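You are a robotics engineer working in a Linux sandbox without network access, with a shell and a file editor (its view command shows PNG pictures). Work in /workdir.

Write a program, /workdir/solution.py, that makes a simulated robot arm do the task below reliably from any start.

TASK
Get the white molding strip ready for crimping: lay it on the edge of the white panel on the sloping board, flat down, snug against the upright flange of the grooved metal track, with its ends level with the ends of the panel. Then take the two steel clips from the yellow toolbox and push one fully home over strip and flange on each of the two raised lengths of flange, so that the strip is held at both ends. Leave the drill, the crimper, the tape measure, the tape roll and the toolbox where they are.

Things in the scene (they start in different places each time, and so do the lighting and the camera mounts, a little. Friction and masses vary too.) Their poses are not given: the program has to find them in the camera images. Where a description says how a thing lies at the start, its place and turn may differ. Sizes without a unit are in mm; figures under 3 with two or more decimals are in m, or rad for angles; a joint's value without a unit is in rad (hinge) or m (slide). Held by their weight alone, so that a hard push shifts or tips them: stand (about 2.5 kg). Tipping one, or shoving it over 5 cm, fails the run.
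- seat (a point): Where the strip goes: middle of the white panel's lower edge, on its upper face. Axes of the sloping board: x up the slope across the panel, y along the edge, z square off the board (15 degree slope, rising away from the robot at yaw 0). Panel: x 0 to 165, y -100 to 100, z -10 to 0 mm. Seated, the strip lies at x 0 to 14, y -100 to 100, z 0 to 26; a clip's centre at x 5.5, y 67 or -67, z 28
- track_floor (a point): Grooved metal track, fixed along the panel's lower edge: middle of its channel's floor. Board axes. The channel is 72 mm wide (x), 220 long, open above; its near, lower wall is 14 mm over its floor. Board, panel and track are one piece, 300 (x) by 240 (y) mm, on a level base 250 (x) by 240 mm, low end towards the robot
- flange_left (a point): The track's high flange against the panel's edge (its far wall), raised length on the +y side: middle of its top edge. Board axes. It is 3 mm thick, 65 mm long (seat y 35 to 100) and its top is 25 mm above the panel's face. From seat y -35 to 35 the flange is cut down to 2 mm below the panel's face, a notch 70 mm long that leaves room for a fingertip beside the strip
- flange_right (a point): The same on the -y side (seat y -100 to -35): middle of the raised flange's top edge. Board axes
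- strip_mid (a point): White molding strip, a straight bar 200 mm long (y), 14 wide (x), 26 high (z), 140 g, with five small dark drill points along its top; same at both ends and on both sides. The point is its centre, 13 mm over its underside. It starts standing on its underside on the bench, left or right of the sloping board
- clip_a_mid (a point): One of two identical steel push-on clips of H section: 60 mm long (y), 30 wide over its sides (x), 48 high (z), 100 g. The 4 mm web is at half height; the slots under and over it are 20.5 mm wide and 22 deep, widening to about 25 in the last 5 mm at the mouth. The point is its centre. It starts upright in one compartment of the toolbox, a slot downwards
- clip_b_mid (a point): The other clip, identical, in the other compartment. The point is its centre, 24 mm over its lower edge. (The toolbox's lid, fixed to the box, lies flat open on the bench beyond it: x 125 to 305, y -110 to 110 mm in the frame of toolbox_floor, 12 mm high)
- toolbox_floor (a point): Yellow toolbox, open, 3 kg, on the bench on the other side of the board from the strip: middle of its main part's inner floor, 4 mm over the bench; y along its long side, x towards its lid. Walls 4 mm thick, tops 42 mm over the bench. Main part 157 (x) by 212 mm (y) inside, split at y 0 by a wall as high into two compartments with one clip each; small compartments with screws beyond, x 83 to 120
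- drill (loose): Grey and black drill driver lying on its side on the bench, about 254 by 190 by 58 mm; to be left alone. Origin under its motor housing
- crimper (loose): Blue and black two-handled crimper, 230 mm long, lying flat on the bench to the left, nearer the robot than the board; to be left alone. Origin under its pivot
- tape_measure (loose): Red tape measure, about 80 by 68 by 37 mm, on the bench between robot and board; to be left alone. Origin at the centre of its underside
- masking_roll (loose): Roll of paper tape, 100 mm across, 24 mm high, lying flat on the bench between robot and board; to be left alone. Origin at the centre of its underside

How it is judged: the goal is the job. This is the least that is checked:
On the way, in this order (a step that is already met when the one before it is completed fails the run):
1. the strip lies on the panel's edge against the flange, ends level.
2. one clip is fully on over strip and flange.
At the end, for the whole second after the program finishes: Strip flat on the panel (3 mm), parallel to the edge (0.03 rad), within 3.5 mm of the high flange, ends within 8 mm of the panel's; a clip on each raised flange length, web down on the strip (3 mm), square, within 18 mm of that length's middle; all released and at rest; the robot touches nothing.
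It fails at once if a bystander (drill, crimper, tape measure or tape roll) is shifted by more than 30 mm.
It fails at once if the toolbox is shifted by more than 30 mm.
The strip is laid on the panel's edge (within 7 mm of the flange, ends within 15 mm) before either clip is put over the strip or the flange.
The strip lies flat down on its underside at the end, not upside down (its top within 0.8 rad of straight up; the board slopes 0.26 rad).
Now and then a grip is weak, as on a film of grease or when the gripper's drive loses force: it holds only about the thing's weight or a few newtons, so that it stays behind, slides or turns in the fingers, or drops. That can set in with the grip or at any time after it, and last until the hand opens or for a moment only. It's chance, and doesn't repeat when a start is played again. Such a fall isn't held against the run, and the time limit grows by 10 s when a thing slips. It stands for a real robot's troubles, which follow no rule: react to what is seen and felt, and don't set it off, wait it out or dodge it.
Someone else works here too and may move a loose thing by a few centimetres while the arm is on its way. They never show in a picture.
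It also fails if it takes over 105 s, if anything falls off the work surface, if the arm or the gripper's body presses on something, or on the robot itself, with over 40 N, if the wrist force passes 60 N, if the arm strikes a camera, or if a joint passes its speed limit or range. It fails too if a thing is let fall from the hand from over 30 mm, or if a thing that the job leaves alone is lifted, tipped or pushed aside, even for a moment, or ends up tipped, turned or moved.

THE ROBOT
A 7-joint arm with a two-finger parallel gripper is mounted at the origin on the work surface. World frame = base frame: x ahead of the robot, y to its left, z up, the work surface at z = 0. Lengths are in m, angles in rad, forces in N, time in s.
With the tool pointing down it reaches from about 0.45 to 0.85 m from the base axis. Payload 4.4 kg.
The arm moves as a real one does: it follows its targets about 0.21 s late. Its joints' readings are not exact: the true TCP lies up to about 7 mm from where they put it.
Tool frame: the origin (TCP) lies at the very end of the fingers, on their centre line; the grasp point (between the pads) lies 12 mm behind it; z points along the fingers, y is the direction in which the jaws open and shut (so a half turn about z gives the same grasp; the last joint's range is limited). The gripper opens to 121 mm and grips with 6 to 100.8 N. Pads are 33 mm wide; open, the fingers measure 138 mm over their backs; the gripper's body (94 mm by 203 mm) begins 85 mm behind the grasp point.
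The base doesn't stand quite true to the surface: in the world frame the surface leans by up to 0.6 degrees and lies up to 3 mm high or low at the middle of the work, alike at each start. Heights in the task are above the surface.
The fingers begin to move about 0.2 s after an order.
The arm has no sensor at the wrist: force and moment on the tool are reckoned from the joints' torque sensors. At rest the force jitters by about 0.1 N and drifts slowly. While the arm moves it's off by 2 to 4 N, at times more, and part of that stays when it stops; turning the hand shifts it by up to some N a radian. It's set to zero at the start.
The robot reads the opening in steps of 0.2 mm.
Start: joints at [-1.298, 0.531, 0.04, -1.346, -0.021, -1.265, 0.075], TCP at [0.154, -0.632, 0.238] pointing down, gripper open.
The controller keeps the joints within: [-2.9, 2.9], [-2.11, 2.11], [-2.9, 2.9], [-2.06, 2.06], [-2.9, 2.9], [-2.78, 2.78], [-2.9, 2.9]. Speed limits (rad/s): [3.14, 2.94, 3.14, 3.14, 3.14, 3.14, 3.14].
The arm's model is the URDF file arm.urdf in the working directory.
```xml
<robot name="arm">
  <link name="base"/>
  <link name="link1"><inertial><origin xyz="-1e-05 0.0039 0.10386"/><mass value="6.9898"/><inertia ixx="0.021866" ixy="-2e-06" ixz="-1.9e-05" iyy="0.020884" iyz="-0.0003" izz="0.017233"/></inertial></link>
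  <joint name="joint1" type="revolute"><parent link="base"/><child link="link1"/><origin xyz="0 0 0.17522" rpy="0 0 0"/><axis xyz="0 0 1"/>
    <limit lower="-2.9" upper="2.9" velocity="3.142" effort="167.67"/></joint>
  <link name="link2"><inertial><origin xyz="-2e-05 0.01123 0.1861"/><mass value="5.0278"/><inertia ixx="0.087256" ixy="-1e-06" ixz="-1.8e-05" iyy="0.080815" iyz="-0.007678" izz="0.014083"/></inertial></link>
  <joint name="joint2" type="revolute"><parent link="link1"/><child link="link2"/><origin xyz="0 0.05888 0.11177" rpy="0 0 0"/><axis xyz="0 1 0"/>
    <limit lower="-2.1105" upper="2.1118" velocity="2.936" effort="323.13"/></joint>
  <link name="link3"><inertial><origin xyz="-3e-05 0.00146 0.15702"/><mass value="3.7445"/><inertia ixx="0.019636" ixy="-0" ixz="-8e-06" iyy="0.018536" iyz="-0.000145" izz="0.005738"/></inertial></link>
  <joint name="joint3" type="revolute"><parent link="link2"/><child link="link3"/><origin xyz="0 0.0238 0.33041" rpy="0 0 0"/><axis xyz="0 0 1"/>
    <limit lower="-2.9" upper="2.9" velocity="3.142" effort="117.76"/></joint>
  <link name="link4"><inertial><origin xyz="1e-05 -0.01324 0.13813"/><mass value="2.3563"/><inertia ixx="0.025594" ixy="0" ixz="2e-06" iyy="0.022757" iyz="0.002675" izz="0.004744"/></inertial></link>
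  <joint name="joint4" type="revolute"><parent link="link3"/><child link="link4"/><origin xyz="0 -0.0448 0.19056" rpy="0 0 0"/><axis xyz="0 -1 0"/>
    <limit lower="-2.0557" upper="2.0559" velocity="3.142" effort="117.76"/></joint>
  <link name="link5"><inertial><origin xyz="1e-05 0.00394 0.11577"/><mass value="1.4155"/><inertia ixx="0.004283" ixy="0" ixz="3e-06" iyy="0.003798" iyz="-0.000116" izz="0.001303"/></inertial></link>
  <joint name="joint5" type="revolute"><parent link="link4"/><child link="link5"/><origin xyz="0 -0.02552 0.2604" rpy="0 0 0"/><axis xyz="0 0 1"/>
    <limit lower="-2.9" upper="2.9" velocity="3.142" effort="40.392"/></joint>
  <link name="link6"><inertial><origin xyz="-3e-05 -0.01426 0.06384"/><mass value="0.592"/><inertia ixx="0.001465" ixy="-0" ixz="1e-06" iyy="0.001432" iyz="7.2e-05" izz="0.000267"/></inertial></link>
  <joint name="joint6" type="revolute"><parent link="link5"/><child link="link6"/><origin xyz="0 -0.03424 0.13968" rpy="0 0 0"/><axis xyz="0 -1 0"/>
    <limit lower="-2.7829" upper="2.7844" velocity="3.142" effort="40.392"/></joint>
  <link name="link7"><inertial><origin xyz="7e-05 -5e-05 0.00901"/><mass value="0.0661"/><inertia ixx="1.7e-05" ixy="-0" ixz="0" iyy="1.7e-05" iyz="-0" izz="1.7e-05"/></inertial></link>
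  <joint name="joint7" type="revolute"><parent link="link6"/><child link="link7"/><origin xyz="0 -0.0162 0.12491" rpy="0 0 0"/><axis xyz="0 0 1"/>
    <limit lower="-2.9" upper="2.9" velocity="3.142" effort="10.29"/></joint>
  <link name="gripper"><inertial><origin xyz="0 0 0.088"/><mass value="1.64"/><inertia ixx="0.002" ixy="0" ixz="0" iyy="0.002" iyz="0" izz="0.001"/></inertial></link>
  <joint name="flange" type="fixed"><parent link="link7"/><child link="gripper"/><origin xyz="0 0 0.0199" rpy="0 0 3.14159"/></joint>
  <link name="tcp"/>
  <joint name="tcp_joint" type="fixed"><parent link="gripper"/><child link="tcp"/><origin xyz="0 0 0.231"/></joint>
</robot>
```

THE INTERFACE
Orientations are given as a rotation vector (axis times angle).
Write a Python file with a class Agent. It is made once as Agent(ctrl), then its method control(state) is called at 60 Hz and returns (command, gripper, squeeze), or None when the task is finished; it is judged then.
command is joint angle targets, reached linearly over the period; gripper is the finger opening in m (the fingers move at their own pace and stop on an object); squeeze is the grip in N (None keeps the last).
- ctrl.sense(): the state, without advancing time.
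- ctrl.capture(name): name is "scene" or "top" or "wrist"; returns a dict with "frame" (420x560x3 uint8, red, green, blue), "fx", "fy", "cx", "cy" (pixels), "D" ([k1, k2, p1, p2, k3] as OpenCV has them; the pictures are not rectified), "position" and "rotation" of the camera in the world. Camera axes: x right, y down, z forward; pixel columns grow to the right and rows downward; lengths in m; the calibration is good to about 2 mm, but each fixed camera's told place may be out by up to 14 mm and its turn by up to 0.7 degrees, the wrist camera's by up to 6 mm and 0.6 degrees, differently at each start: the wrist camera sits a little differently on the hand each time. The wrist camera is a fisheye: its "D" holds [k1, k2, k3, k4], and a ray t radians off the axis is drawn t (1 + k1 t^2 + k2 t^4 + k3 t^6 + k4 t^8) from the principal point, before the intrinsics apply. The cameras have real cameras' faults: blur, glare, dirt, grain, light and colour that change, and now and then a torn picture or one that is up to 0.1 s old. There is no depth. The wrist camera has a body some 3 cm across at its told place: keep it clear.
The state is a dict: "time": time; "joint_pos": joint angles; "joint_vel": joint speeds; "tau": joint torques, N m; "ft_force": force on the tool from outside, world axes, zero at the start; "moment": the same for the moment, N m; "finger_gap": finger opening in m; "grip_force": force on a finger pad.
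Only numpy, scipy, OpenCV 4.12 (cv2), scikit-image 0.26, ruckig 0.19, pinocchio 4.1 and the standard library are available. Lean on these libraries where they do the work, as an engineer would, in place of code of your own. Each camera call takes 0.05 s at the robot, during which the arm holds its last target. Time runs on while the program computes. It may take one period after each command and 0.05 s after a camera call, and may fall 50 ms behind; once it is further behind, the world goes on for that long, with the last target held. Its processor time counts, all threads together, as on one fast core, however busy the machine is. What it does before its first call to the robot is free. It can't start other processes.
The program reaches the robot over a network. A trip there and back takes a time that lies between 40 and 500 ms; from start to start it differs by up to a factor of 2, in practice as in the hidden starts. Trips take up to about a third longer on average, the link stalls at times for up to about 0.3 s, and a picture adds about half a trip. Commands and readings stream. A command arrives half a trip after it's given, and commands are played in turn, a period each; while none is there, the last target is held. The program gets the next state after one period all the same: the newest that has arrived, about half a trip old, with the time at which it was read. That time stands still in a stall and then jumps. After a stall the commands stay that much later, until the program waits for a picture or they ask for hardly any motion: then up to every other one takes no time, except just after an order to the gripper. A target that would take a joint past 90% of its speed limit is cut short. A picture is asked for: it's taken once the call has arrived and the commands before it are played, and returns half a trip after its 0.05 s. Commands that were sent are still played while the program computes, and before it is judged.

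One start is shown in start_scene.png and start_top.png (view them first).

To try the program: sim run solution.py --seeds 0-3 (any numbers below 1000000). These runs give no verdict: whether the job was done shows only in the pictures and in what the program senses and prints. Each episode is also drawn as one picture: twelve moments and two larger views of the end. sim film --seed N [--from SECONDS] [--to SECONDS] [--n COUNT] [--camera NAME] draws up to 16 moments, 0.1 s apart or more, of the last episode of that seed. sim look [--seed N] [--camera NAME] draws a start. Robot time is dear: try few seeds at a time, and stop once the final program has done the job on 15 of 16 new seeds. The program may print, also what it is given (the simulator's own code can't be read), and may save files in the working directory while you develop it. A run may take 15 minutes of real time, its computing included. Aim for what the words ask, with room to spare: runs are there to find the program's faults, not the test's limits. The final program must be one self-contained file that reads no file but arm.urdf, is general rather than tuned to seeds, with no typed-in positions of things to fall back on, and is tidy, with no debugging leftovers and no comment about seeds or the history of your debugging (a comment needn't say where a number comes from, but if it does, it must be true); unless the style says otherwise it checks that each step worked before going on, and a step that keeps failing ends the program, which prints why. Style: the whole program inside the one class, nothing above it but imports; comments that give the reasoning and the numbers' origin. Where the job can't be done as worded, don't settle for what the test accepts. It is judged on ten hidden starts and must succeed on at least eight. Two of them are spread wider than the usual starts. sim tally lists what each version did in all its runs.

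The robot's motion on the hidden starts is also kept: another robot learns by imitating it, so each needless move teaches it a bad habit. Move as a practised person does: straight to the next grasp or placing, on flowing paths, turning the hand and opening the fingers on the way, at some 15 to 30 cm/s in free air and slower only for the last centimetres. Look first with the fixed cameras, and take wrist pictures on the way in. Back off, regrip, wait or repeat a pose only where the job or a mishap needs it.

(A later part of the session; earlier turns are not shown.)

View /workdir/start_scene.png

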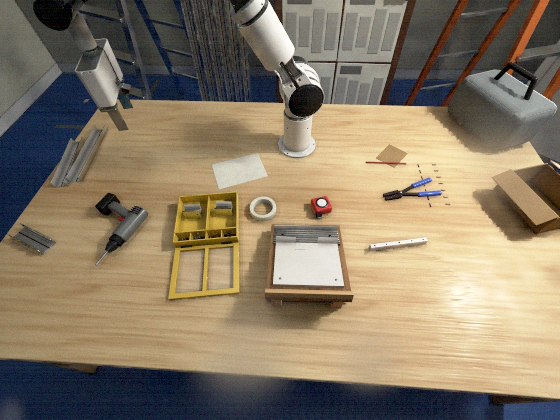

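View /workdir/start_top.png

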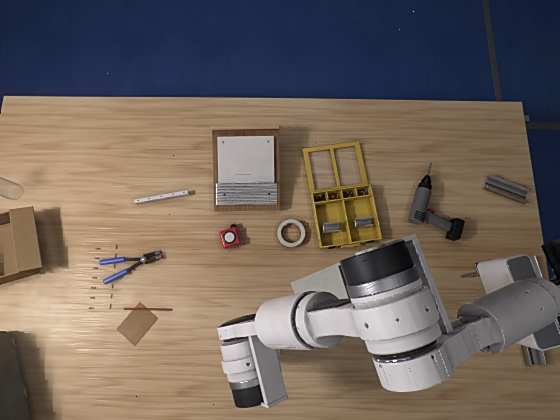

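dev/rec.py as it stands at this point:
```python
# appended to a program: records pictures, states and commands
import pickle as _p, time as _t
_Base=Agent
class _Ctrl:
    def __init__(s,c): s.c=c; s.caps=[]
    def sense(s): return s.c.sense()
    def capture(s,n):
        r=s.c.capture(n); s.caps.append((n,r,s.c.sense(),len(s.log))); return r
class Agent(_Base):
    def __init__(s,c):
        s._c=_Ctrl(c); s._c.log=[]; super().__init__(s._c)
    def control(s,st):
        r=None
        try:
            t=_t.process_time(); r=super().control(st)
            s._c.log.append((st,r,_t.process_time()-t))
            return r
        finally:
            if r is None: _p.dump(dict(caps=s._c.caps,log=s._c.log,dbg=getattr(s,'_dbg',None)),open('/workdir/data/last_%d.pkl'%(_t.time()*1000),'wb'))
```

```bash
cd /workdir; cp solution.py dev/v1.py; cat > solution.py <<'E'
import cv2
import numpy as np
import pinocchio as pin
import ruckig


class Agent:
    """Lays the strip against the flange, then pushes a clip over each raised length.

    The fixed cameras place everything to a centimetre or two. A wrist picture just above each
    grasp and each placing then gives the target relative to the fingers, which cancels the
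    arm's own position error. The job is a generator that yields once per control period.

    Poses are 4x4 matrices in metres. Outlines are in millimetres, in the frames of the task
    description; each side is (start, end, number of samples), anticlockwise seen from above.
    """

    DT = 1 / 60
    SLOPE = np.radians(15)
    SEAT_HEIGHT = 0.069   # seat over the bench, measured in wrist pictures and by touch
    CRUISE_Z = 0.16       # a carried clip (26 mm below the TCP) clears a seated one (121 mm high)

    # The arm is stiff downwards (about 15 N/mm measured) and contact is reported some 0.45 s
    # after the command, too late to stop on it. So the grip is light: at 10 N a part slides in
    # the pads at about 19 N (measured), which caps every push and lets a tilted part settle flat.
    GRIP = 10.0
    TOUCH = 7.0           # N; the force reading is off by 2 to 4 N in motion
    LATE = 1.6            # s; a slow trip, a stall and the arm's lag together

    STRIP_WIDTH, CLIP_WIDTH = 0.014, 0.030
    STRIP_TCP = -0.005    # TCP over the strip's centre: fingertips 8 mm clear of its underside
    CLIP_TCP = 0.002      # TCP over the clip's centre: the pads cover its upper 22 mm

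    PANEL = [((30, -100, 0), (158, -100, 0), 8), ((165, -92, 0), (165, 92, 0), 12),
             ((158, 100, 0), (30, 100, 0), 8)]
    BOX = [((-72, -110, 38), (114, -110, 38), 10), ((114, 110, 38), (-72, 110, 38), 10),
           ((-82.5, 100, 38), (-82.5, -100, 38), 10)]
    LID = [((140, -110, 8), (295, -110, 8), 6), ((305, -100, 8), (305, 100, 8), 8),
           ((295, 110, 8), (140, 110, 8), 6)]
    # A clip's outer sides mirror their surroundings; what shows grey is its upper slot.
    CLIP = [((14.5, -26, 24), (14.5, 26, 24), 8), ((-14.5, 26, 24), (-14.5, -26, 24), 8),
            ((7, 30, 2), (-7, 30, 2), 4), ((-7, -30, 2), (7, -30, 2), 4)]
    # Not in the description, so measured in wrist pictures: the track's near wall, the board's
    # low edge (clockwise, being darker than the bench), the track's screws, the drill points.
    TRACK = [((-78.5, 100, 4), (-78.5, -100, 4), 8)]
    BOARD = [((-100, -105, -12.5), (-100, 105, -12.5), 8)]
    SCREWS = np.array([(-42, -80, -8), (-42, 80, -8)]) / 1000
    DOTS = np.array([(0, y, 13) for y in (-85, -45, 0, 45, 85)]) / 1000

    def __init__(self, ctrl):
        self.ctrl = ctrl
        self.model = pin.buildModelFromUrdf("arm.urdf")
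        self.data = self.model.createData()
        self.tcp = self.model.getFrameId("tcp")
        self.lenses = {}
        self.mount = None             # the wrist camera on the hand, as told
        self.mount_error = np.eye(4)  # from there to where it really sits
        self.strip_level = None       # (y, bench height) where the strip was first seen close up
        self.opening = 0.121
        self.job = None

    def control(self, state):
        self.state = state
        if self.job is None:
            self.q = np.array(state["joint_pos"], float)
            self.aim = self.fk(self.q)
            self.job = self.run()
        try:
            next(self.job)
        except StopIteration:
            return None
        except RuntimeError as reason:
            self.say(f"giving up: {reason}")
            return None
        return self.q.copy(), self.opening, self.GRIP

    def say(self, text):
        print(f"{self.state['time']:5.1f} s  {text}")

    # ---------------------------------------------------------------- the job

    def run(self):
        if not any(self.survey() for _ in range(3)):
            raise RuntimeError("the fixed cameras don't show board, toolbox and strip")
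        if not any(self.calibrate() for _ in range(3)):
            raise RuntimeError("the wrist camera doesn't show the fingers")
        yield from self.insist("laying the strip", self.lay_strip)
        # The far flange first, so that no clip is carried over the other.
        for clip, end in zip(self.clips, (self.side, -self.side)):
            self.clip = self.box @ clip
            yield from self.insist("fitting a clip", self.fit_clip, end * 0.067)
        yield from self.move((self.aim @ self.pose(z=-0.07), 0.2, 0))
        yield from self.wait(0.2)
        self.say("done")

    def insist(self, name, step, *args):
        """Runs a step until it reports no trouble."""
        for _ in range(4):
            trouble = yield from step(*args)
            if trouble is None:
                return
            self.say(f"{name}: {trouble}")
        raise RuntimeError(f"{name} keeps failing")

    def lay_strip(self):
        """One try at fetching and seating the strip. Returns None, or what went wrong."""
        self.opening = 0.07
        side, swivel = self.station(self.aligned(self.strip), self.side, self.STRIP_TCP)
        # Stop 20 mm short, so that the camera sees four of the five drill points.
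        yield from self.travel(self.over(self.aligned(self.strip), side, 0, -side * 0.02, 0.045), swivel)
        strip = self.see_strip((yield from self.look()), self.strip, 0.07, 0.5)
        if strip is None:
            yield from self.search_strip(self.strip[:3, 3])
            return "it wasn't where expected"
        self.strip = strip = self.aligned(strip)
        if self.is_seated(strip):
            return None
        along = 0.0
        if self.is_over_board(strip):
            # Beside the flange only the notch has room for the lower finger.
            along = np.clip(-self.on_board(strip)[1, 3], -0.05, 0.05)
        elif self.strip_level is None:
            self.strip_level = strip[1, 3], strip[2, 3] - 0.013
        self.opening = 0.044
        if not (yield from self.grasp(self.over(strip, side, 0, along, self.STRIP_TCP), self.STRIP_WIDTH)):
            return "no firm grip"
        if not (yield from self.seat_strip(side, side * along)):
            held = self.lost_at[:3, 3] - self.aim[:3, 0] * side * along
            if np.linalg.norm(held - strip[:3, 3]) > 0.05:
                yield from self.search_strip(held)
            return "it slipped from the fingers"
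        # The hand has to wait for the fingers to open anyway, so this picture costs no motion.
        view = self.view("wrist")
        self.strip = self.board @ self.pose(0.007, 0, 0.013)
        strip = self.see_strip(view, self.strip, 0.02, 0.12) if self.see_board(view) else None
        if strip is None:
            return "it can't be seen in its seat"
        self.strip = strip
        return None if self.is_seated(strip) else "it lies askew"

    def seat_strip(self, side, ahead):
        """Carries the strip, gripped `ahead` of its middle, to its seat. False if it is lost."""
        z = 0.013 + self.STRIP_TCP
        side, swivel = self.station(self.board, side, z)
        # From here a strip that slipped would fall on the panel, not on the flange.
        if not (yield from self.travel(self.over(self.board, side, 0.022, 0, z + 0.042), swivel, self.lost, 0.07)):
            return False
        view = yield from self.look_at_board(((-100, 100), (-7, 7), (-18, 8)))
        held = view["hand"] @ self.pose(-ahead, 0, self.STRIP_TCP, yaw=np.pi / 2, roll=np.pi)
        seen = self.fit_dots(dict(view, dots=view["all_dots"]), held, (0.003, 0.02), 0.015)
        y = side * (ahead if seen is None else (view["hand"] - seen)[:3, 3] @ view["hand"][:3, 0])
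        # Down 3 mm clear of the flange, across to it while still off the panel, then down along
        # it. Sideways the arm gives (about 3.5 N/mm measured), so aiming 2 mm into the flange
        # holds the strip snug without shifting the 2.5 kg stand.
        push = yield from self.press((self.over(self.board, side, 0.013, y, z + 0.027), 0.15, 0.012),
                                     (self.over(self.board, side, 0.010, y, z + 0.004), 0.07, 0.003),
                                     (self.over(self.board, side, 0.005, y, z + 0.003), 0.015, 0.0005),
                                     (self.over(self.board, side, 0.005, y, z - 0.0025), 0.012, 0))
        if push is not None:
            yield from self.release()
        return push is not None

    def is_seated(self, strip):
        offset = self.on_board(self.aligned(strip))
        x, y, z = offset[:3, 3] - [0.007, 0, 0.013]
        skew = offset[0, 1]
        # A clip's slot has 3.5 mm to spare over strip and flange; the pictures scatter by 1 mm.
        seated = abs(x) < 0.0022 and abs(y) < 0.004 and abs(z) < 0.006 and abs(skew) < 0.018
        if seated:
            self.say(f"strip seated: {x * 1e3:.1f} mm off the flange, ends {y * 1e3:.1f} mm out, skew {skew:.3f}")
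        return seated

    def fit_clip(self, y):
        """One try at fetching a clip and pushing it home at y. Returns None, or what went wrong."""
        self.opening = 0.07
        if self.is_over_board(self.clip):
            side = yield from self.regrasp_on_strip()
        else:
            side = yield from self.pick_clip()
        if side is None:
            yield from self.search_clip(self.clip[:3, 3])
            return "it wasn't where expected"
        if not self.holding:
            return "no firm grip"
        force = yield from self.push_on(side, y)
        if force is None:
            yield from self.follow_lost_clip()
            return "it slipped from the fingers"
        yield from self.release()
        self.clip = self.board @ self.pose(0.0055, y, 0.028)
        if force < self.TOUCH:
            return "the push met no resistance"
        self.say(f"clip home at y = {y * 1e3:.0f} mm, pushed with {force:.0f} N")
        return None

    def pick_clip(self):
        """Grasps the clip in the box or on the bench. Returns the hand's side, None if unseen."""
        self.box[2, 3] = self.bench_z(self.box[1, 3]) + 0.004
        guess = self.aligned(self.clip)
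        in_box = self.room(guess[None, :3, 3]) > 0
        guess[2, 3] = self.bench_z(guess[1, 3]) + (0.028 if in_box else 0.024)
        side, swivel = self.station(guess, self.side, self.CLIP_TCP)
        yield from self.travel(self.over(guess, side, 0, -side * 0.015, 0.06), swivel)
        view = yield from self.look()
        if in_box:
            score, box = self.locate([view], self.outline("yellow", self.BOX, 6, 0.4), self.box, 0.03, 0.1, 0.006, 0.05)
            if score > 0.2:
                guess, self.box = box @ np.linalg.inv(self.box) @ guess, box
        score, clip = self.locate([view], self.clip_template(), guess, 0.044, 0.8, 0.004, 0.1)
        if score < 0.5:
            return None
        clip, _ = self.fit(view, clip, [5, 5, 0.1, 0.1, 0.1, 100], (5, 3, 3), [("yellow", -1, self.CLIP)])
        self.clip = clip
        # Near a wall, open less and come down off-centre; the closing fingers draw the clip over.
        choices = [(0.048, 0.0), (0.042, 0.0), (0.042, 0.003), (0.042, -0.003)]
        rooms = [self.room(self.apply(clip, self.corners((x - gap / 2 - 0.009, x + gap / 2 + 0.009),
                                                         (-0.0165, 0.0165), (0,)))) for gap, x in choices]
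        self.opening, x = choices[np.argmax(np.minimum(rooms, 0.006)) if in_box else 0]
        yield from self.grasp(self.over(clip, side, x, 0, self.CLIP_TCP), self.CLIP_WIDTH)
        return side

    def regrasp_on_strip(self):
        """Feels for a clip astride the strip, where grey on grey and white shows too poorly."""
        self.opening = 0.06
        side, swivel = self.station(self.clip, self.side, self.CLIP_TCP)
        if np.linalg.norm(self.aim[:3, 3] - self.clip[:3, 3]) > 0.02:
            yield from self.travel(self.over(self.clip, side, z=0.04), swivel)
        yield from self.until(lambda: self.state["finger_gap"] > 0.055, self.LATE)
        yield from self.move((self.over(self.clip, side, z=self.CLIP_TCP + 0.002), 0.03, 0))
        yield from self.close(self.CLIP_WIDTH)
        if abs(self.state["finger_gap"] - self.CLIP_WIDTH) < 0.003:
            return side
        yield from self.release()
        return None

    def push_on(self, side, y):
        """Pushes the held clip over strip and flange. Returns the last force, None if it is lost."""
        home = 0.028 + self.CLIP_TCP
        side, swivel = self.station(self.board @ self.pose(y=y), side, home)

        def above(z, x=0.0055):
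            return self.over(self.board, side, x, y, z)

        if np.linalg.norm(self.aim[:3, 3] - above(home)[:3, 3]) < 0.008:
            push = yield from self.press((above(home - 0.005), 0.02, 0))
            return push and push[1]
        # The mouth meets the strip 22 mm over home. Wait 15 mm plumb above that.
        if not (yield from self.travel(above(home + 0.037, 0.0095), swivel, self.lost)):
            return None
        for _ in range(2):
            yield from self.look_at_board(((-30, 30), (-15, 15), (-22, 26)))
            # The fingertips never go nearer than 3 mm to the panel.
            bottom = max(home - 0.005, 0.003)
            push = yield from self.press((above(home + 0.028), 0.1, 0.004), (above(bottom), 0.035, 0))
            if push is None:
                return None
            first_touch, force = push
            # The mouth's chamfer ends 17 mm over home: resistance that starts well above home
            # and lasts means that the clip stands on top and has slid up between the pads.
            if force < self.TOUCH or bottom + first_touch < home + 0.013:
                return force
            self.say("the clip caught on top; lifting it to look again")
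            home = max(self.on_board(self.hand())[2, 3] - 0.022, 0.003)
            if not (yield from self.move((above(home + 0.037), 0.1, 0), stop=self.lost)):
                return None
        raise RuntimeError("the clip won't go over strip and flange")

    # ---------------------------------------------------------------- mishaps

    def overlook(self, point):
        """A wrist picture from high enough to show some 20 cm all round a point."""
        self.opening = 0.1
        spot = self.pose(point[0], point[1], 0, yaw=self.heading(self.board))
        side, swivel = self.station(spot, self.side, 0.2)
        yield from self.travel(self.over(spot, side, 0, -side * 0.06, 0.2), swivel)
        return (yield from self.look())

    def search_strip(self, point):
        view = yield from self.overlook(point)
        x, y, _ = self.apply(np.linalg.inv(self.board), point)
        for guess in (self.pose(point[0], point[1], self.bench_z(point[1]) + 0.013),
                      self.board @ self.pose(x, y, 0.013)):
            strip = self.see_strip(view, guess, 0.15, np.pi / 2)
            if strip is not None:
                self.strip = strip
                return
        raise RuntimeError("the strip is lost, or no longer stands on its underside")

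    def follow_lost_clip(self):
        """Updates where the clip is from where the fingers closed on nothing."""
        x, y, z = self.on_board(self.lost_at)[:3, 3]
        if abs(x - 0.0055) < 0.015 and abs(y) < 0.09 and z < 0.085:
            self.clip = self.board @ self.pose(0.0055, y, 0.028)
        elif np.linalg.norm((self.lost_at - self.clip)[:3, 3]) > 0.05:
            yield from self.search_clip(self.lost_at[:3, 3])

    def search_clip(self, point):
        view = yield from self.overlook(point)
        guess = self.pose(point[0], point[1], self.bench_z(point[1]) + 0.026)
        score, clip = self.locate([view], self.clip_template(), guess, 0.14, np.pi / 2, 0.005, 0.12)
        if score < 0.5 or self.is_over_board(clip):
            raise RuntimeError("the clip is lost, or no longer stands upright")
        self.clip = clip

    # ------------------------------------------------------ hand and contact

    def grasp(self, goal, width):
        # The sideways correction is over before the fingertips pass the top of the part.
        yield from self.move((goal @ self.pose(z=-0.035), 0.2, 0.012), (goal, 0.12, 0))
        yield from self.close(width)
        return self.holding

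    def close(self, width):
        self.opening, self.width, self.lost_at = 0.0, width, None
        yield from self.until(lambda: self.state["finger_gap"] < width + 0.002, self.LATE)
        firm = yield from self.until(lambda: self.state["grip_force"] > 0.6 * self.GRIP, 0.5)
        self.holding = firm and abs(self.state["finger_gap"] - width) < 0.003
        if not self.holding:
            yield from self.release()

    def release(self):
        gap = max(self.state["finger_gap"], self.width)
        self.opening = gap + 0.02
        if not (yield from self.until(lambda: self.state["finger_gap"] > gap + 0.002, 2 * self.LATE)):
            raise RuntimeError("the fingers don't open")

    def lost(self):
        """Whether the fingers have closed past the part's width; notes where that happened."""
        if self.lost_at is None and self.state["finger_gap"] < self.width - 0.004:
            self.lost_at = self.hand()
        return self.lost_at is not None

    def press(self, *legs):
        """Follows legs that end a little inside the support, and waits for the arm to arrive.

        Returns (height over the last goal at which the force rose, last force), or None if the
        part was lost.
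        """
        goal = legs[-1][0]
        down = goal[:3, 2]
        rest = np.array(self.state["ft_force"])
        trace = []

        def watch():
            trace.append(((goal - self.hand())[:3, 3] @ down, (rest - self.state["ft_force"]) @ down))
            return self.lost()

        def arrived():
            return watch() or (trace[-1][0] < 0.004 and trace[-1][1] > self.TOUCH)

        if (yield from self.move(*legs, stop=watch)):
            yield from self.until(arrived, self.LATE)
        if self.lost():
            return None
        height, force = np.array(trace).T
        if np.linalg.norm((goal - self.hand())[:3, 3]) > 0.01:
            raise RuntimeError("the arm didn't reach the seat")
        slack = np.flatnonzero(force < self.TOUCH)
        return height[slack[-1] if len(slack) else 0], force[-1]

    # ----------------------------------------------------------------- motion

    def wait(self, seconds):
        yield from self.until(lambda: False, seconds)

    def until(self, test, seconds):
        for _ in range(round(seconds / self.DT)):
            if test():
                return True
            yield
        return False

    def travel(self, goal, swivel, stop=None, clear=0.04):
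        """Up along the fingers, across and down in one arc; the first `clear` m are straight."""
        z = max(self.CRUISE_Z, goal[2, 3])
        legs = [(self.pose(z=z - goal[2, 3]) @ goal, 0.28, 0.11), (goal, 0.22, 0)]
        if np.linalg.norm((goal - self.aim)[:2, 3]) < 0.04:
            legs = [(goal, 0.2, 0), (goal, 0.2, 0)]
            z = goal[2, 3]
        if self.aim[2, 3] < z - 0.01:
            rise = (z - self.aim[2, 3]) / -self.aim[2, 2]
            legs.insert(0, (self.aim @ self.pose(z=-rise), 0.22, max(rise - clear, 0.0)))
        return (yield from self.move(*legs, stop=stop, swivel=swivel))

    def move(self, *legs, stop=None, swivel=None):
        """Follows legs (goal, speed, blend). Returns False if `stop` cut the move short.

        Each leg is a jerk-limited stroke that the next one joins when `blend` m of it remain,
        so corners are rounded. The elbow swings to `swivel` on the last leg but one.
        """
        start = here = np.r_[self.to_vector(self.aim), self.q[2]]
        plan, begin, end = [], 0.0, 0.0
        for k, (goal, speed, blend) in enumerate(legs):
            swings = swivel is not None and k == len(legs) - 2
            step = np.r_[self.to_vector(goal), swivel if swings else here[6]] - here
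            # A radian of turn counts as 0.22 m, which keeps the joints well under their speeds.
            length = max(np.linalg.norm(step[:3]), 0.22 * np.linalg.norm(step[3:]), 1e-5)
            # A chord that passes too near the base is bowed outwards.
            middle = here[:2] + step[:2] / 2
            radius = min(0.52, np.linalg.norm(here[:2]), np.linalg.norm(goal[:2, 3]))
            bow = np.r_[middle * max(0, radius / np.linalg.norm(middle) - 1), np.zeros(5)]
            times, done = self.stroke(length, speed)
            begin = max(begin, end - times[-1])
            plan.append((begin + times, done, step, bow))
            end = begin + times[-1]
            begin += np.interp(1 - blend / length, done, times)
            here = here + step
        t, rate, stopping = 0.0, 1.0, False
        while t < end and rate > 0:
            stopping = stopping or bool(stop and stop())
            if stopping:
                rate = max(rate - self.DT / 0.3, 0)
            t += self.DT * rate
            v = start.copy()
            for times, done, step, bow in plan:
                s = np.interp(t, times, done)
                v += s * step + 4 * s * (1 - s) * bow
            self.aim = self.to_pose(v)
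            self.q = self.ik(self.aim, v[6], self.q, 2)
            yield
        return not stopping

    @staticmethod
    def stroke(length, speed):
        """Times and shares of the way done, at 0.8 m/s^2 and 5 m/s^3."""
        limits = ruckig.InputParameter(1)
        limits.target_position = [1.0]
        limits.max_velocity = [speed / length]
        limits.max_acceleration = [0.8 / length]
        limits.max_jerk = [5.0 / length]
        profile = ruckig.Trajectory(1)
        ruckig.Ruckig(1).calculate(limits, profile)
        times = np.linspace(0, profile.duration, 400)
        return times, np.array([profile.at_time(t)[0][0] for t in times])

    # ------------------------------------------------------------- kinematics

    def fk(self, q):
        pin.framesForwardKinematics(self.model, self.data, q)
        return self.data.oMf[self.tcp].homogeneous.copy()

    def hand(self):
        return self.fk(self.state["joint_pos"])

    def ik(self, goal, swivel, q, rounds):
        """Newton steps from q, with the redundant third joint held at `swivel`."""
        q = q.copy()
        q[2] = swivel
        free = [0, 1, 3, 4, 5, 6]
        for _ in range(rounds):
            now = self.fk(q)
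            error = np.r_[(goal - now)[:3, 3], pin.log3(goal[:3, :3] @ now[:3, :3].T)]
            J = pin.computeFrameJacobian(self.model, self.data, q, self.tcp, pin.LOCAL_WORLD_ALIGNED)[:, free]
            q[free] += np.clip(np.linalg.solve(J.T @ J + 1e-5 * np.eye(6), J.T @ error), -0.4, 0.4)
        return q

    def station(self, part, side, z):
        """The hand's side and the least elbow swivel with which the arm can work on a part.

        Tilted square to a near board, the hand is in reach only with the elbow swung out.
        The swivel also extends the last joint's range; a half turn of the hand comes last.
        """
        limits = self.model.upperPositionLimit - [0.1, 0.1, 0.1, 0.07, 0.1, 0.1, 0.2]
        for slack in (0.0, 0.05):
            for turned in (side, -side):
                goal = self.over(part, turned, z=z)
                bearing = np.arctan2(goal[1, 3], goal[0, 3])
                seed = np.array([bearing, 0.6, 0, -1.6, 0, -0.9, bearing - self.to_vector(goal)[5]])
                chains = dict.fromkeys((-1, 0, 1), self.ik(goal, 0.0, seed, 8))
                for swivel in sorted(np.arange(-12, 7) / 10, key=abs):
                    q = chains[np.sign(swivel)] = self.ik(goal, swivel, chains[np.sign(swivel)], 3)
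                    if np.all(abs(q) < limits + slack) and abs(self.fk(q) - goal).max() < 1e-3:
                        return turned, swivel
        raise RuntimeError(f"the place {part[:3, 3].round(2)} is out of the arm's reach")

    def to_vector(self, T):
        """A hand pose as position, tilt from straight down and heading.

        The heading is unwrapped about the arm's bearing, so that interpolating it never takes
        the last joint through its stop.
        """
        tilt = np.cross([0, 0, -1], T[:3, 2]) / np.sinc(np.arccos(np.clip(-T[2, 2], -1, 1)) / np.pi)
        x = pin.exp3(-tilt) @ T[:3, 0]
        bearing = np.arctan2(T[1, 3], T[0, 3])
        turn = (np.arctan2(x[1], x[0]) - bearing + np.pi) % (2 * np.pi) - np.pi
        return np.r_[T[:3, 3], tilt[:2], bearing + turn]

    def to_pose(self, v):
        return self.twist(np.r_[v[:5], 0]) @ self.pose(yaw=v[5], roll=np.pi)

    # --------------------------------------------------------------- geometry

    @staticmethod
    def pose(x=0.0, y=0.0, z=0.0, yaw=0.0, pitch=0.0, roll=0.0):
        return pin.SE3(pin.rpy.rpyToMatrix(roll, pitch, yaw), np.array([x, y, z], float)).homogeneous

    @staticmethod
    def twist(d):
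        """The pose with translation d[:3] and rotation vector d[3:]."""
        return pin.SE3(pin.exp3(d[3:]), d[:3]).homogeneous

    @staticmethod
    def apply(T, points):
        return points @ T[:3, :3].T + T[:3, 3]

    @staticmethod
    def heading(T):
        return np.arctan2(-T[0, 1], T[1, 1])

    @staticmethod
    def line(a, b, n):
        return np.linspace(a, b, n) / 1000

    @staticmethod
    def span(half, step):
        return np.arange(-round(half / step), round(half / step) + 1) * step

    @staticmethod
    def corners(xs, ys, zs):
        return np.array(np.meshgrid(xs, ys, zs), float).reshape(3, -1).T

    def over(self, part, side, x=0.0, y=0.0, z=0.0):
        """The hand at a point of a part's frame: jaws across x, camera towards side * y."""
        return part @ self.pose(x, y, z, yaw=side * np.pi / 2, roll=np.pi)

    def aligned(self, part):
        """Of a symmetric part's two poses, the one that is turned more like the board."""
        return part @ self.pose(yaw=0.0 if part[:3, 1] @ self.board[:3, 1] > 0 else np.pi)

    def on_board(self, T):
        return np.linalg.inv(self.board) @ T

    def is_over_board(self, part):
        x, y, _ = self.on_board(part)[:3, 3]
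        return -0.1 < x < 0.2 and abs(y) < 0.12

    def room(self, points):
        """Least distance from the points to the walls of their compartment; negative outside."""
        x, y, _ = self.apply(np.linalg.inv(self.box), points).T
        y = y * np.sign(y.mean())
        return min((0.0785 - abs(x)).min(), (0.106 - y).min(), (y - 0.002).min())

    def bench_z(self, y):
        """The bench leans a little: a line through its heights under the board and the strip."""
        y0, z0 = self.board[1, 3], self.board[2, 3] - self.SEAT_HEIGHT
        y1, z1 = self.strip_level or (y0 + 1, z0)
        return z0 + np.clip((z1 - z0) / (y1 - y0), -0.01, 0.01) * (y - y0)

    # --------------------------------------------------------- finding things

    def survey(self):
        """Places board, toolbox, strip and clips from the fixed cameras, over the arm's reach."""
        views = [self.view("top"), self.view("scene")]
        panel, box = self.outline("blue", self.PANEL, 9, 0.8), self.outline("yellow", self.BOX + self.LID, 9, 0.4)
        sloping = self.pose(0.6, 0, self.SEAT_HEIGHT, pitch=-self.SLOPE)
        board_score, self.board = self.locate(views, panel, sloping, (0.24, 0.28), 0.8, 0.014, 0.1)
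        box_score, self.box = self.locate(views, box, self.pose(0.52, 0, 0.004), (0.26, 0.64), 1.2, 0.016, 0.1)
        # With the camera turned away from the box, the hand needs no half turn during the job.
        self.side = np.sign(self.board[1, 3] - self.box[1, 3])
        opposite = self.pose(0.55, self.board[1, 3] + self.side * 0.40, 0.013)
        strip_score, self.strip = self.locate(views, self.strip_template(False), opposite, 0.28, np.pi / 2, 0.008, 0.08)
        # Each camera has its own offset, so the clips are taken relative to the box as it sees it.
        boxes = [self.locate([view], box, self.box, 0.03, 0.1, 0.006, 0.03)[1] for view in views]
        self.clips = []
        for y in (self.side * 0.054, -self.side * 0.054):
            found = [self.locate([view], self.clip_template(), T @ self.pose(0, y, 0.024), (0.04, 0.02), 0.6, 0.005, 0.15)
                     for view, T in zip(views, boxes)]
            best = np.argmax([score for score, _ in found])
            self.clips.append(np.linalg.inv(boxes[best]) @ found[best][1])
        return min(board_score, box_score, strip_score) > 0.25

    def calibrate(self):
        """Finds how the wrist camera really sits, from the hand's own outline against the bench.

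        The outline (tool frame) was fitted to wrist pictures at two openings: the pads' ends and
        far edges, the fingers' backs, their carriages, and the rim of the gripper's body.
        """
        view = self.view("wrist")
        mount = np.linalg.inv(self.hand()) @ view["camera"]
        g = self.state["finger_gap"] * 500 + 0.3
        finger = np.array([((-13, g, 0), (13, g, 0)), ((-16.1, g, -24), (-16.1, g, -4)),
                           ((16.1, g + 7.6, -5), (16.3, g + 11.6, -75)), ((22, g + 14, -94), (22, g + 32, -94))])
        dark = np.concatenate([finger, finger[:, ::-1] * [1, -1, 1], [((26, -32, -112), (26, 12, -112))]])
        flanks = np.array([((26, y, -116), (26, y, -122)) for y in (-92.6, 92.6)])
        # The mount's error is a shift and a turn of the camera, so the fit is made in its frame.
        dark, flanks = ([(a, b, n) for a, b in self.apply(np.linalg.inv(mount), sides / 1000) * 1000]
                        for sides, n in ((dark, 4), (flanks, 2)))
        T, good = self.fit(view, view["camera"], [3, 3, 3, 5, 5, 5], (16, 10, 6, 3, 3),
                           [("grey", 1, dark), ("grey", 0, flanks)])
        if good.mean() > 0.6:
            self.mount, self.mount_error = mount, np.linalg.inv(T) @ view["camera"]
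        return self.mount is not None

    def look(self, held=None):
        # The arm follows 0.21 s late and a picture may be 0.1 s old.
        yield from self.wait(0.33)
        return self.view("wrist", held)

    def look_at_board(self, held):
        for _ in range(3):
            view = yield from self.look(held)
            if self.see_board(view):
                return view
        raise RuntimeError("the wrist camera doesn't show the board")

    def see_board(self, view):
        """Refits the board. Edges on both sides of the seat cancel the swelling of bright areas."""
        T = self.locate([view], self.outline("blue", self.PANEL, 6, 0.8), self.board, 0.056, 0.2, 0.007, 0.05)[1]
        T, _ = self.fit(view, T, [10, 10, 5, 0.1, 0.1, 50], (10, 5), [("grey", 1, self.PANEL)])
        T = self.pose(*T[:3, 3], yaw=self.heading(T), pitch=-self.SLOPE)
        edges = [("grey", 1, self.PANEL), ("white", 1, self.TRACK), ("grey", -1, self.BOARD)]
        T, good = self.fit(view, T, [10, 10, 8, 6, 6, 50], (6, 3, 2), edges, self.SCREWS)
        seen = good.sum() > max(20, 0.6 * len(good))
        if seen:
            self.board = T
        return seen

    def see_strip(self, view, guess, reach, turn):
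        """The strip, standing in the plane of `guess`; None unless its drill points confirm it."""
        view = dict(view, near_dots=cv2.dilate(np.nan_to_num(view["dots"]), np.ones((11, 11))))
        T = self.locate([view], self.strip_template(True), guess, reach, turn, 0.005, 0.06, guess[:3, :3])[1]
        return self.fit_dots(view, T, (0.012, 0.018), 0.1)

    def fit_dots(self, view, guess, reach, turn):
        template = [("dots", self.DOTS)], lambda dots: self.contrast(dots, 0.1).sum(1)
        T = self.scan(view, template, guess, reach, turn, 0.0015, 0.015, guess[:3, :3])[1]
        T, good = self.fit(view, T, [5, 5, 5, 5, 1, 50], (4, 3, 2), dots=self.DOTS)
        return T if good.reshape(-1, 2).all(1).sum() >= 3 else None

    # A template is (probes, rate): the probes are (feature, points in the part's frame), and
    # rate turns the values sampled there, one row per candidate pose, into scores up to 1.

    @staticmethod
    def contrast(difference, scale):
        """Saturates, so that no single highlight wins; hidden samples count as nothing."""
        return np.nan_to_num(np.tanh(difference / scale))

    def outline(self, feature, sides, margin, scale):
        """Template: the feature is higher `margin` mm inside the outline than outside it."""
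        inside, outside = [], []
        for a, b, n in sides:
            inward = np.cross([0, 0, 1], np.subtract(b, a))
            inward = inward / np.linalg.norm(inward) * margin / 1000
            inside.append(self.line(a, b, n) + inward)
            outside.append(self.line(a, b, n) - inward)
        return ([(feature, np.vstack(inside)), (feature, np.vstack(outside))],
                lambda within, without: self.contrast(within - without, scale).mean(1))

    def clip_template(self):
        probes, rate = self.outline("yellow", self.CLIP, 5, 0.4)
        return probes, lambda within, without: rate(without, within)

    def strip_template(self, close):
        """A white ridge with two ends; from close by, with its drill points too."""
        probes = [("white", self.line((x, -90, z), (x, 90, z), 8)) for x, z in ((0, 13), (-24, 0), (24, 0))]
        probes.append(("white", self.line((0, -112, 13), (0, 112, 13), 2)))
        if close:
            probes.append(("near_dots", self.DOTS))

        def rate(top, left, right, beyond, dots=None):
            ridge = self.contrast(top - np.fmax(left, right), 0.5)
            ends = self.contrast(top[:, [0, -1]] - beyond, 0.5).mean(1)
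            if close:
                return 0.4 * ridge.mean(1) + 0.1 * ends + 0.5 * self.contrast(dots, 0.08).mean(1)
            return 0.45 * (ridge.mean(1) + ridge.min(1)) + 0.1 * ends
        return probes, rate

    def locate(self, views, template, guess, reach, turn, step, turn_step, axes=np.eye(3)):
        """(score, pose): each view proposes its best match, and all views vote on the proposals."""
        # Two fixed cameras can disagree by some 30 mm.
        near = 0.03 if len(views) > 1 else 1.5 * step
        options = []
        for view in views:
            T = self.scan(view, template, guess, reach, turn, step, turn_step, axes)[1]
            options.append([self.scan(v, template, T, near, turn_step, step / 2, turn_step / 3, axes) for v in views])
        found = max(options, key=lambda option: sum(score for score, _ in option))
        scores = np.array([max(score, 1e-3) for score, _ in found])
        T = found[scores.argmax()][1].copy()
        T[:3, 3] = np.average([pose[:3, 3] for _, pose in found], axis=0, weights=scores ** 2)
        return scores.max(), T

    def scan(self, view, template, guess, reach, turn, step, turn_step, axes):
        """(score, pose) of the best match on a grid of shifts and turns in the plane of `axes`."""
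        probes, rate = template
        M = view["K"] @ np.linalg.inv(view["camera"])[:3]
        reach_x, reach_y = np.broadcast_to(reach, 2)
        shifts = self.corners(self.span(reach_x, step), self.span(reach_y, step), (0,)) @ axes.T
        shifted = (shifts @ M[:, :3].T).astype(np.float32)
        best = -np.inf, guess
        for angle in self.span(turn, turn_step):
            turned = guess.copy()
            turned[:3, :3] = pin.exp3(axes[:, 2] * angle) @ guess[:3, :3]
            values = []
            for feature, points in probes:
                h = (self.apply(turned, points) @ M[:, :3].T + M[:, 3]).astype(np.float32)
                u, v, w = (shifted[:, k, None] + h[:, k] for k in range(3))
                values.append(self.sample(view[feature], u / w, v / w))
            scores = rate(*values)
            k = scores.argmax()
            if scores[k] > best[0]:
                best = float(scores[k]), self.pose(*shifts[k]) @ turned
        return best

    def fit(self, view, guess, sigma, reaches, edges=(), dots=()):
        """Refines a pose on edges and dark dots, searched within each of `reaches` px in turn.

        `sigma` is how far the guess is trusted (mm and mrad, in its own axes). Edges are
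        (feature, sign, sides), with sign 1 if the feature is higher inside, -1 outside, 0 either.
        Returns the pose, and for each measurement whether it agrees to within a pixel.
        """
        stiffness = np.diag((np.array(sigma) / 1000) ** -2)
        d = np.zeros(6)
        for reach in reaches:
            T = guess @ self.twist(d)
            rows = [self.find_edges(view, T, reach, *edge) for edge in edges]
            if len(dots):
                rows.append(self.find_dots(view, T, min(reach, 5), dots))
            points, normals, found, noise = (np.concatenate(column) for column in zip(*rows))

            def miss(d):
                return ((self.project(view, guess @ self.twist(d), points) - found) * normals).sum(1)

            # Gauss-Newton with Cauchy weights that narrow, to shed shadows and reflections.
            error = miss(d)
            J = np.stack([(miss(d + 1e-5 * e) - error) / 1e-5 for e in np.eye(6)], 1)
            step = np.zeros(6)
            for width in (reach, reach / 2, reach / 4, reach / 4):
                weights = 1 / (1 + ((error + J @ step) / max(width, 0.5)) ** 2) / noise ** 2
                step = -np.linalg.solve(J.T * weights @ J + stiffness, J.T @ (weights * error) + stiffness @ d)
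            d = d + step
        return guess @ self.twist(d), (abs(miss(d)) < 1) & (noise < 1)

    def find_edges(self, view, T, reach, feature, sign, sides):
        """The steepest step across each visible outline sample: (points, normals, px, noise)."""
        points = np.vstack([self.line(a, b, 2 * n) for a, b, n in sides])
        onward = np.vstack([np.tile(np.subtract(b, a) * 1e-5, (2 * n, 1)) for a, b, n in sides])
        uv = self.project(view, T, points)
        along = self.project(view, T, points + onward) - uv
        along /= np.linalg.norm(along, axis=1, keepdims=True)
        normals = along[:, ::-1] * [1, -1]
        offsets = self.span(reach + 1, 0.5)
        across = uv[:, None] + offsets[:, None] * normals[:, None]
        profile = sum(self.sample(view[feature], *(across + k * along[:, None]).transpose(2, 0, 1))
                      for k in (-1.5, 0, 1.5))
        slope = profile[:, 4:] - profile[:, :-4]
        seen = ~np.isnan(slope).any(1)
        slope = sign * slope[seen] if sign else abs(slope[seen])
        near_peak = abs(np.arange(slope.shape[1]) - slope.argmax(1)[:, None]) < 5
        weights = (np.maximum(slope - 0.6 * slope.max(1, keepdims=True), 0) + 1e-9) * near_peak
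        found = uv[seen] + normals[seen] * (weights @ offsets[2:-2] / weights.sum(1))[:, None]
        return points[seen], normals[seen], found, np.full(len(found), 0.6)

    def find_dots(self, view, T, reach, dots):
        """The centroid of each visible dot, as two measurements; a faint one has no say."""
        grid = np.stack(np.meshgrid(*[self.span(reach + 2, 1)] * 2), -1)
        points, found, noise = [], [], []
        for point, uv in zip(dots, self.project(view, T, dots)):
            patch = self.sample(view["dots"], *(uv + grid).transpose(2, 0, 1))
            if not np.isnan(patch[reach:-reach, reach:-reach]).any():
                patch = np.nan_to_num(patch)
                weights = np.maximum(patch - 0.5 * patch.max(), 0) + 1e-9
                points += [point] * 2
                found += [uv + (weights[..., None] * grid).sum((0, 1)) / weights.sum()] * 2
                noise += [0.3 if patch.max() > 0.025 else 30] * 2
        return (np.reshape(points, (-1, 3)), np.tile(np.eye(2), (len(points) // 2, 1)),
                np.reshape(found, (-1, 2)), np.array(noise))

    # --------------------------------------------------------------- pictures

    def view(self, name, held=None):
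        """Takes a picture, rectifies it to a pinhole camera and derives the feature images."""
        shot = self.ctrl.capture(name)
        if name not in self.lenses:
            K = np.array([[shot["fx"], 0, shot["cx"]], [0, shot["fy"], shot["cy"]], [0, 0, 1]])
            D = np.array(shot["D"], float)
            if name == "wrist":
                # Enlarged 1.6 times, and without the lower part, which the gripper's body fills.
                flat = np.array([[300, 0, 380], [0, 300, 400], [0, 0, 1.0]])
                maps = cv2.fisheye.initUndistortRectifyMap(K, D, np.eye(3), flat, (760, 520), cv2.CV_32FC1)
            else:
                flat = K
                maps = cv2.initUndistortRectifyMap(K, D, None, K, shot["frame"].shape[1::-1], cv2.CV_32FC1)
            self.lenses[name] = flat, maps
        K, maps = self.lenses[name]
        rgb = cv2.GaussianBlur(cv2.remap(shot["frame"], *maps, cv2.INTER_CUBIC).astype(np.float32), (0, 0), 0.8)
        # In logarithms, differences between neighbours don't depend on the light's level or tint.
        red, green, blue = cv2.split(cv2.log(rgb + 10))
        features = dict(grey=rgb[..., 1].copy(), blue=blue, white=2 * blue - red, yellow=green - blue)
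        camera = self.twist(np.r_[shot["position"], shot["rotation"]])
        if name != "wrist" or self.mount is None:
            return dict(features, K=K, camera=camera)
        # The Hessian's smaller eigenvalue is large at a dark spot but not along a shadow line.
        smooth = cv2.GaussianBlur(green, (0, 0), 1.7)
        xx, xy, yy = (cv2.Sobel(smooth, -1, 2 - k, k) for k in range(3))
        features["dots"] = np.maximum((xx + yy) / 2 - cv2.magnitude((xx - yy) / 2, xy), 0)
        view = dict(K=K, camera=camera @ self.mount_error, hand=camera @ np.linalg.inv(self.mount),
                    all_dots=features["dots"])
        hidden = self.hand_mask(view, held)
        return dict(view, **{key: np.where(hidden, np.float32("nan"), image) for key, image in features.items()})

    def hand_mask(self, view, held):
        """The pixels covered by the hand and by `held`, a box of tool x, y, z ranges in mm."""
        g = self.ctrl.sense()["finger_gap"] * 500
        boxes = [((-26, 26), (-93, 93), (-150, -112))] + ([held] if held else [])
        for s in (-1, 1):
            boxes += [((-17, 17), (s * g, s * (g + 11)), (-94, 0)), ((-22, 22), (s * g, s * (g + 40)), (-112, -94))]
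        mask = np.zeros(view["all_dots"].shape, np.uint8)
        for box in boxes:
            outline = self.project(view, view["hand"], self.corners(*box) / 1000)
            cv2.fillConvexPoly(mask, cv2.convexHull(np.int32(outline)), 1)
        return cv2.dilate(mask, np.ones((5, 5))) > 0

    def project(self, view, T, points):
        h = self.apply(np.linalg.inv(view["camera"]) @ T, points) @ view["K"].T
        return h[..., :2] / h[..., 2:]

    @staticmethod
    def sample(image, u, v):
        return cv2.remap(image, np.float32(u), np.float32(v), cv2.INTER_LINEAR, borderValue=float("nan"))
E
cat > dev/rec.py <<'E'

# dev only: records pictures, states, commands and fits
import pickle as _p, time as _t
_Base=Agent
class _Ctrl:
    def __init__(s,c): s.c=c; s.caps=[]; s.log=[]
    def sense(s): return s.c.sense()
    def capture(s,n):
        r=s.c.capture(n); s.caps.append((n,r,s.c.sense(),len(s.log))); return r
class Agent(_Base):
    INJECT=None
    def __init__(s,c):
        s._c=_Ctrl(c); s._dbg=[]; s._n=0; s._k=0; super().__init__(s._c)
    def view(s,name,held=None):
        v=super().view(name,held); v['raw']=cv2.remap(s._c.caps[-1][1]['frame'],*s.lenses[name][1],cv2.INTER_CUBIC)
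        if name=='wrist': s._dbg.append(dict(raw=v['raw'],model=[],good=[],t=s.state['time']))
        return v
    def fit(s,view,guess,sigma,reaches,edges=(),dots=()):
        T,g=super().fit(view,guess,sigma,reaches,edges,dots)
        rows=[s.find_edges(view,T,2,*e) for e in edges]+([s.find_dots(view,T,2,dots)] if len(dots) else [])
        P,N,F,no=(np.concatenate(c) for c in zip(*rows));m=s.project(view,T,P)
        if len(reaches)>2: s._dbg.append(dict(raw=view['raw'],model=m,good=(abs(((m-F)*N).sum(1))<1)&(no<1),t=s.state['time']))
        return T,g
    def press(s,*l):
        r=yield from super().press(*l); print('      press',r and np.round([r[0]*1e3,r[1]],1)); return r
    def close(s,w):
        yield from super().close(w); s._n+=1; s._k=0
    def run(s):
        yield from super().run()
        v=yield from s.look(); s.see_board(v)
    def control(s,st):
        r=None
        try:
            t=_t.process_time(); r=super().control(st); s._k+=1
            if r is not None and s.INJECT and s._n==s.INJECT[0] and 0<s._k/60-s.INJECT[1]<s.INJECT[2] and r[1]==0: r=(r[0],s.width+.003,r[2])
            s._c.log.append((st,r,_t.process_time()-t))
            return r
        finally:
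            if r is None: _p.dump(dict(caps=s._c.caps,log=s._c.log,dbg=s._dbg),open('/workdir/data/last_%d.pkl'%(_t.time()*1000),'wb'))
E
cat > dev/t8.py <<'E'
# replay recorded pictures through the new detectors, also with gain/noise
import pickle,glob,sys
exec(open('solution.py').read())
np.set_printoptions(suppress=True,linewidth=200,precision=1)
class C:
    def capture(s,n):
        c=dict(s.cur[n]);c['frame']=np.clip(c['frame']*s.gain+np.random.normal(0,s.noise,c['frame'].shape),0,255).astype(np.uint8);return c
    def sense(s): return s.st
for f in sorted(glob.glob('data/[abc]_*.pkl')):
  if f.endswith('b_3.pkl'): continue
  d=pickle.load(open(f,'rb'));caps=d['caps'];out=[]
  for gain,noise in((1,0),(1.6,0),(.5,6)):
    c=C();c.gain=gain;c.noise=noise;a=Agent(c);c.cur={n:r for n,r,*_ in caps[:3]};a.state=c.st=caps[0][2]
    ok=a.survey(),a.calibrate()
    def V(i,h=None): c.cur={'wrist':caps[i][1]};c.st=caps[i][2];return a.view('wrist',h)
    v=V(3);S=a.see_strip(v,a.strip,.07,.5)
    dots=None if S is None else a.sample(v['dots'],*a.project(v,S,a.DOTS).T[:,None])[0]*100
    v=V(4,((-100,100),(-7,7),(-18,8)));b=a.see_board(v);held=v['hand']@a.pose(0,0,a.STRIP_TCP,yaw=np.pi/2,roll=np.pi)
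    H=a.fit_dots(dict(v,dots=v['all_dots']),held,(.003,.02),.015)
    v=V(5);b2=a.see_board(v);Z=a.see_strip(v,a.board@a.pose(.007,0,.013),.02,.12)
    print(f[5:-4],gain,all(ok),None if S is None else S[:3,3]*1e3,dots,b,'held',None if H is None else (np.linalg.inv(held)@H)[:3,3]*1e3,b2,None if Z is None else np.r_[a.on_board(Z)[:3,3]*1e3-[7,0,13],a.on_board(a.aligned(Z))[0,1]*1e3])
E
python dev/t8.py
```

```text
a_0 1 True [468.  437.7   8.2] [ nan 21.1 25.  31.  27.7] True held [-0.3  0.1 -0.7] True [-0.1 -0.1 -0.9  2.6]
a_0 1.6 True None None True held [-0.2  0.1 -1. ] True [-1.1 -0.3 -3.2  4.6]
a_0 0.5 True [468.  437.8   8.7] [ nan 19.  23.2 27.8 25.8] True held [-0.3  0.  -0.5] True [-0.1  0.2  0.7  6.9]
b_1 1 True [436.5 398.8   8.5] [ nan 17.5 22.7 23.9 25.2] True held [-0.7  0.  -0.4] True [-1.1 -0.  -2.8 -0.5]
b_1 1.6 True [436.5 398.8   8.4] [ nan 18.2 23.6 25.  26.4] True held [-0.7 -0.  -0.4] True [-1.1  0.  -2.8 -0.8]
b_1 0.5 True [436.3 398.6   8.2] [ nan 17.1 21.  19.8 25.9] True held [-0.8 -0.3 -1.4] True [  1.6  -0.1  -0.7 -11.4]
b_2 1 True [543.4 287.2   8.7] [ nan 17.7 26.8 33.1 26.5] True held [-0.2 -0.1 -0.5] True [0.1 0.4 1.6 2. ]
b_2 1.6 True [543.4 287.1   8.5] [ nan 18.4 28.  34.8 27.7] True held [-0.2 -0.1 -0.7] True [0.2 0.4 1.8 1.8]
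b_2 0.5 True [543.4 287.2   9.6] [ nan 13.6 25.5 27.6 23.8] True held [-0.6  0.2  0.2] True [ 0.2  0.2 -1.3 -6.3]
b_4 1 True [474.1 253.1   9. ] [ nan 16.9 22.4 25.3 23.6] True held [-0.3 -0.3 -0.4] True [-1.2  0.4 -2.4  3.6]
b_4 1.6 True [474.2 253.    8.9] [ nan 17.6 23.3 26.3 24.5] True held [-0.3 -0.3 -0.5] True [-1.2  0.4 -2.5  3.9]
b_4 0.5 True [474.2 253.    8.5] [ nan 17.5 18.  22.2 23.9] True held [-0.3 -0.2 -0.4] True [-0.1  0.3 -0.3  5.9]
c_3 1 True [565.7 322.4   9.2] [19.7 23.1 30.5 34.8 26.2] True held [-0.4  0.4 -0.2] True [-0.3 -0.9  1.8  0.8]
c_3 1.6 True [565.7 322.4   9.2] [21.3 24.1 32.1 36.8 27.7] True held [-0.4  0.4 -0.2] True [-0.8 -0.8 -1.4  0.5]
c_3 0.5 True [565.8 322.6   9. ] [16.2 25.5 29.9 29.7 19.3] True held [-0.2  0.5 -0.1] False [ 0.3 -0.9 -0.7 -3. ]
c_5 1 True [ 429.  -273.8   11.6] [24.5 23.4 23.8 20.2  nan] True held [-0.1 -0.2 -0.1] True [-0.4 -0.  -1.3 -1.1]
c_5 1.6 True [ 429.  -273.8   11.6] [25.8 24.5 24.8 21.2  nan] True held [-0.1 -0.2 -0.1] True [-0.4 -0.  -1.2 -0.8]
c_5 0.5 True [ 428.7 -274.    11.9] [25.8 19.3 22.2 20.7  nan] True held [ 0.8  0.  -0.6] True [-0.9 -0.2 -3.  -2.3]
c_6 1 True [ 616.8 -239.    10.8] [26.1 25.  23.5 24.8  nan] True held [ 0.1 -0.1 -0.4] True [ 0.2 -0.4  0.8  2.6]
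c_6 1.6 True [ 617.  -239.1   10.6] [19.6 17.4 19.4 18.4  nan] True held [-0.  -0.1 -0.5] True [-0.7 -0.3 -3.   3.6]
c_6 0.5 True [ 616.8 -239.1   10.8] [26.  23.9 19.8 21.6  nan] True held [ 0.1  0.  -0.1] True [ 0.5 -0.3 -0.3  3.7]
c_7 1 True [538.8 387.    9.5] [ nan 19.1 27.4 29.  23.5] True held [-0.4  0.4 -0.6] True [0.1 0.  1.3 0.5]
c_7 1.6 True [538.8 387.    9.5] [ nan 20.1 29.  30.5 24.7] True held [-0.4  0.4 -0.6] True [ 0.1 -0.   1.3  0.5]
c_7 0.5 True [538.9 387.2   9.6] [ nan 17.9 23.2 23.5 18.6] True held [-0.2  0.5  0.7] True [ 0.3 -0.2  0.  -3.5]
c_8 1 True [ 446.  -362.2   11.2] [25.2 24.6 23.2 18.9  nan] True held [-0.2 -0.1 -0.5] True [ 0.1 -0.2  1.1 -1.5]
c_8 1.6 True [ 445.9 -362.2   11.3] [26.1 25.7 24.  19.5  nan] True held [-0.1 -0.1 -0.4] True [-1.4 -0.1 -2.6 -3.1]
c_8 0.5 True None None True held [ 0.2 -0.2 -0.6] True [ 0.2 -0.   0.2  1. ]
c_9 1 True [ 603.1 -267.4   11.4] [28.8 23.4 24.4 25.8 14.2] True held [-0.1 11.8  0.7] True [ -0.5 -12.4   0.   -1.3]
c_9 1.6 True [ 603.1 -267.4   11.5] [30.1 24.6 25.4 27.  14.7] True held [-0.1 11.9  0.7] True [ -0.8 -12.2  -0.5  -2.6]
c_9 0.5 True [ 603.4 -267.2   12. ] [25.5 19.6 24.1 20.9 11. ] True held [ 0.1 11.7  0.1] True [ -0.3 -12.2  -0.3   4. ]
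```

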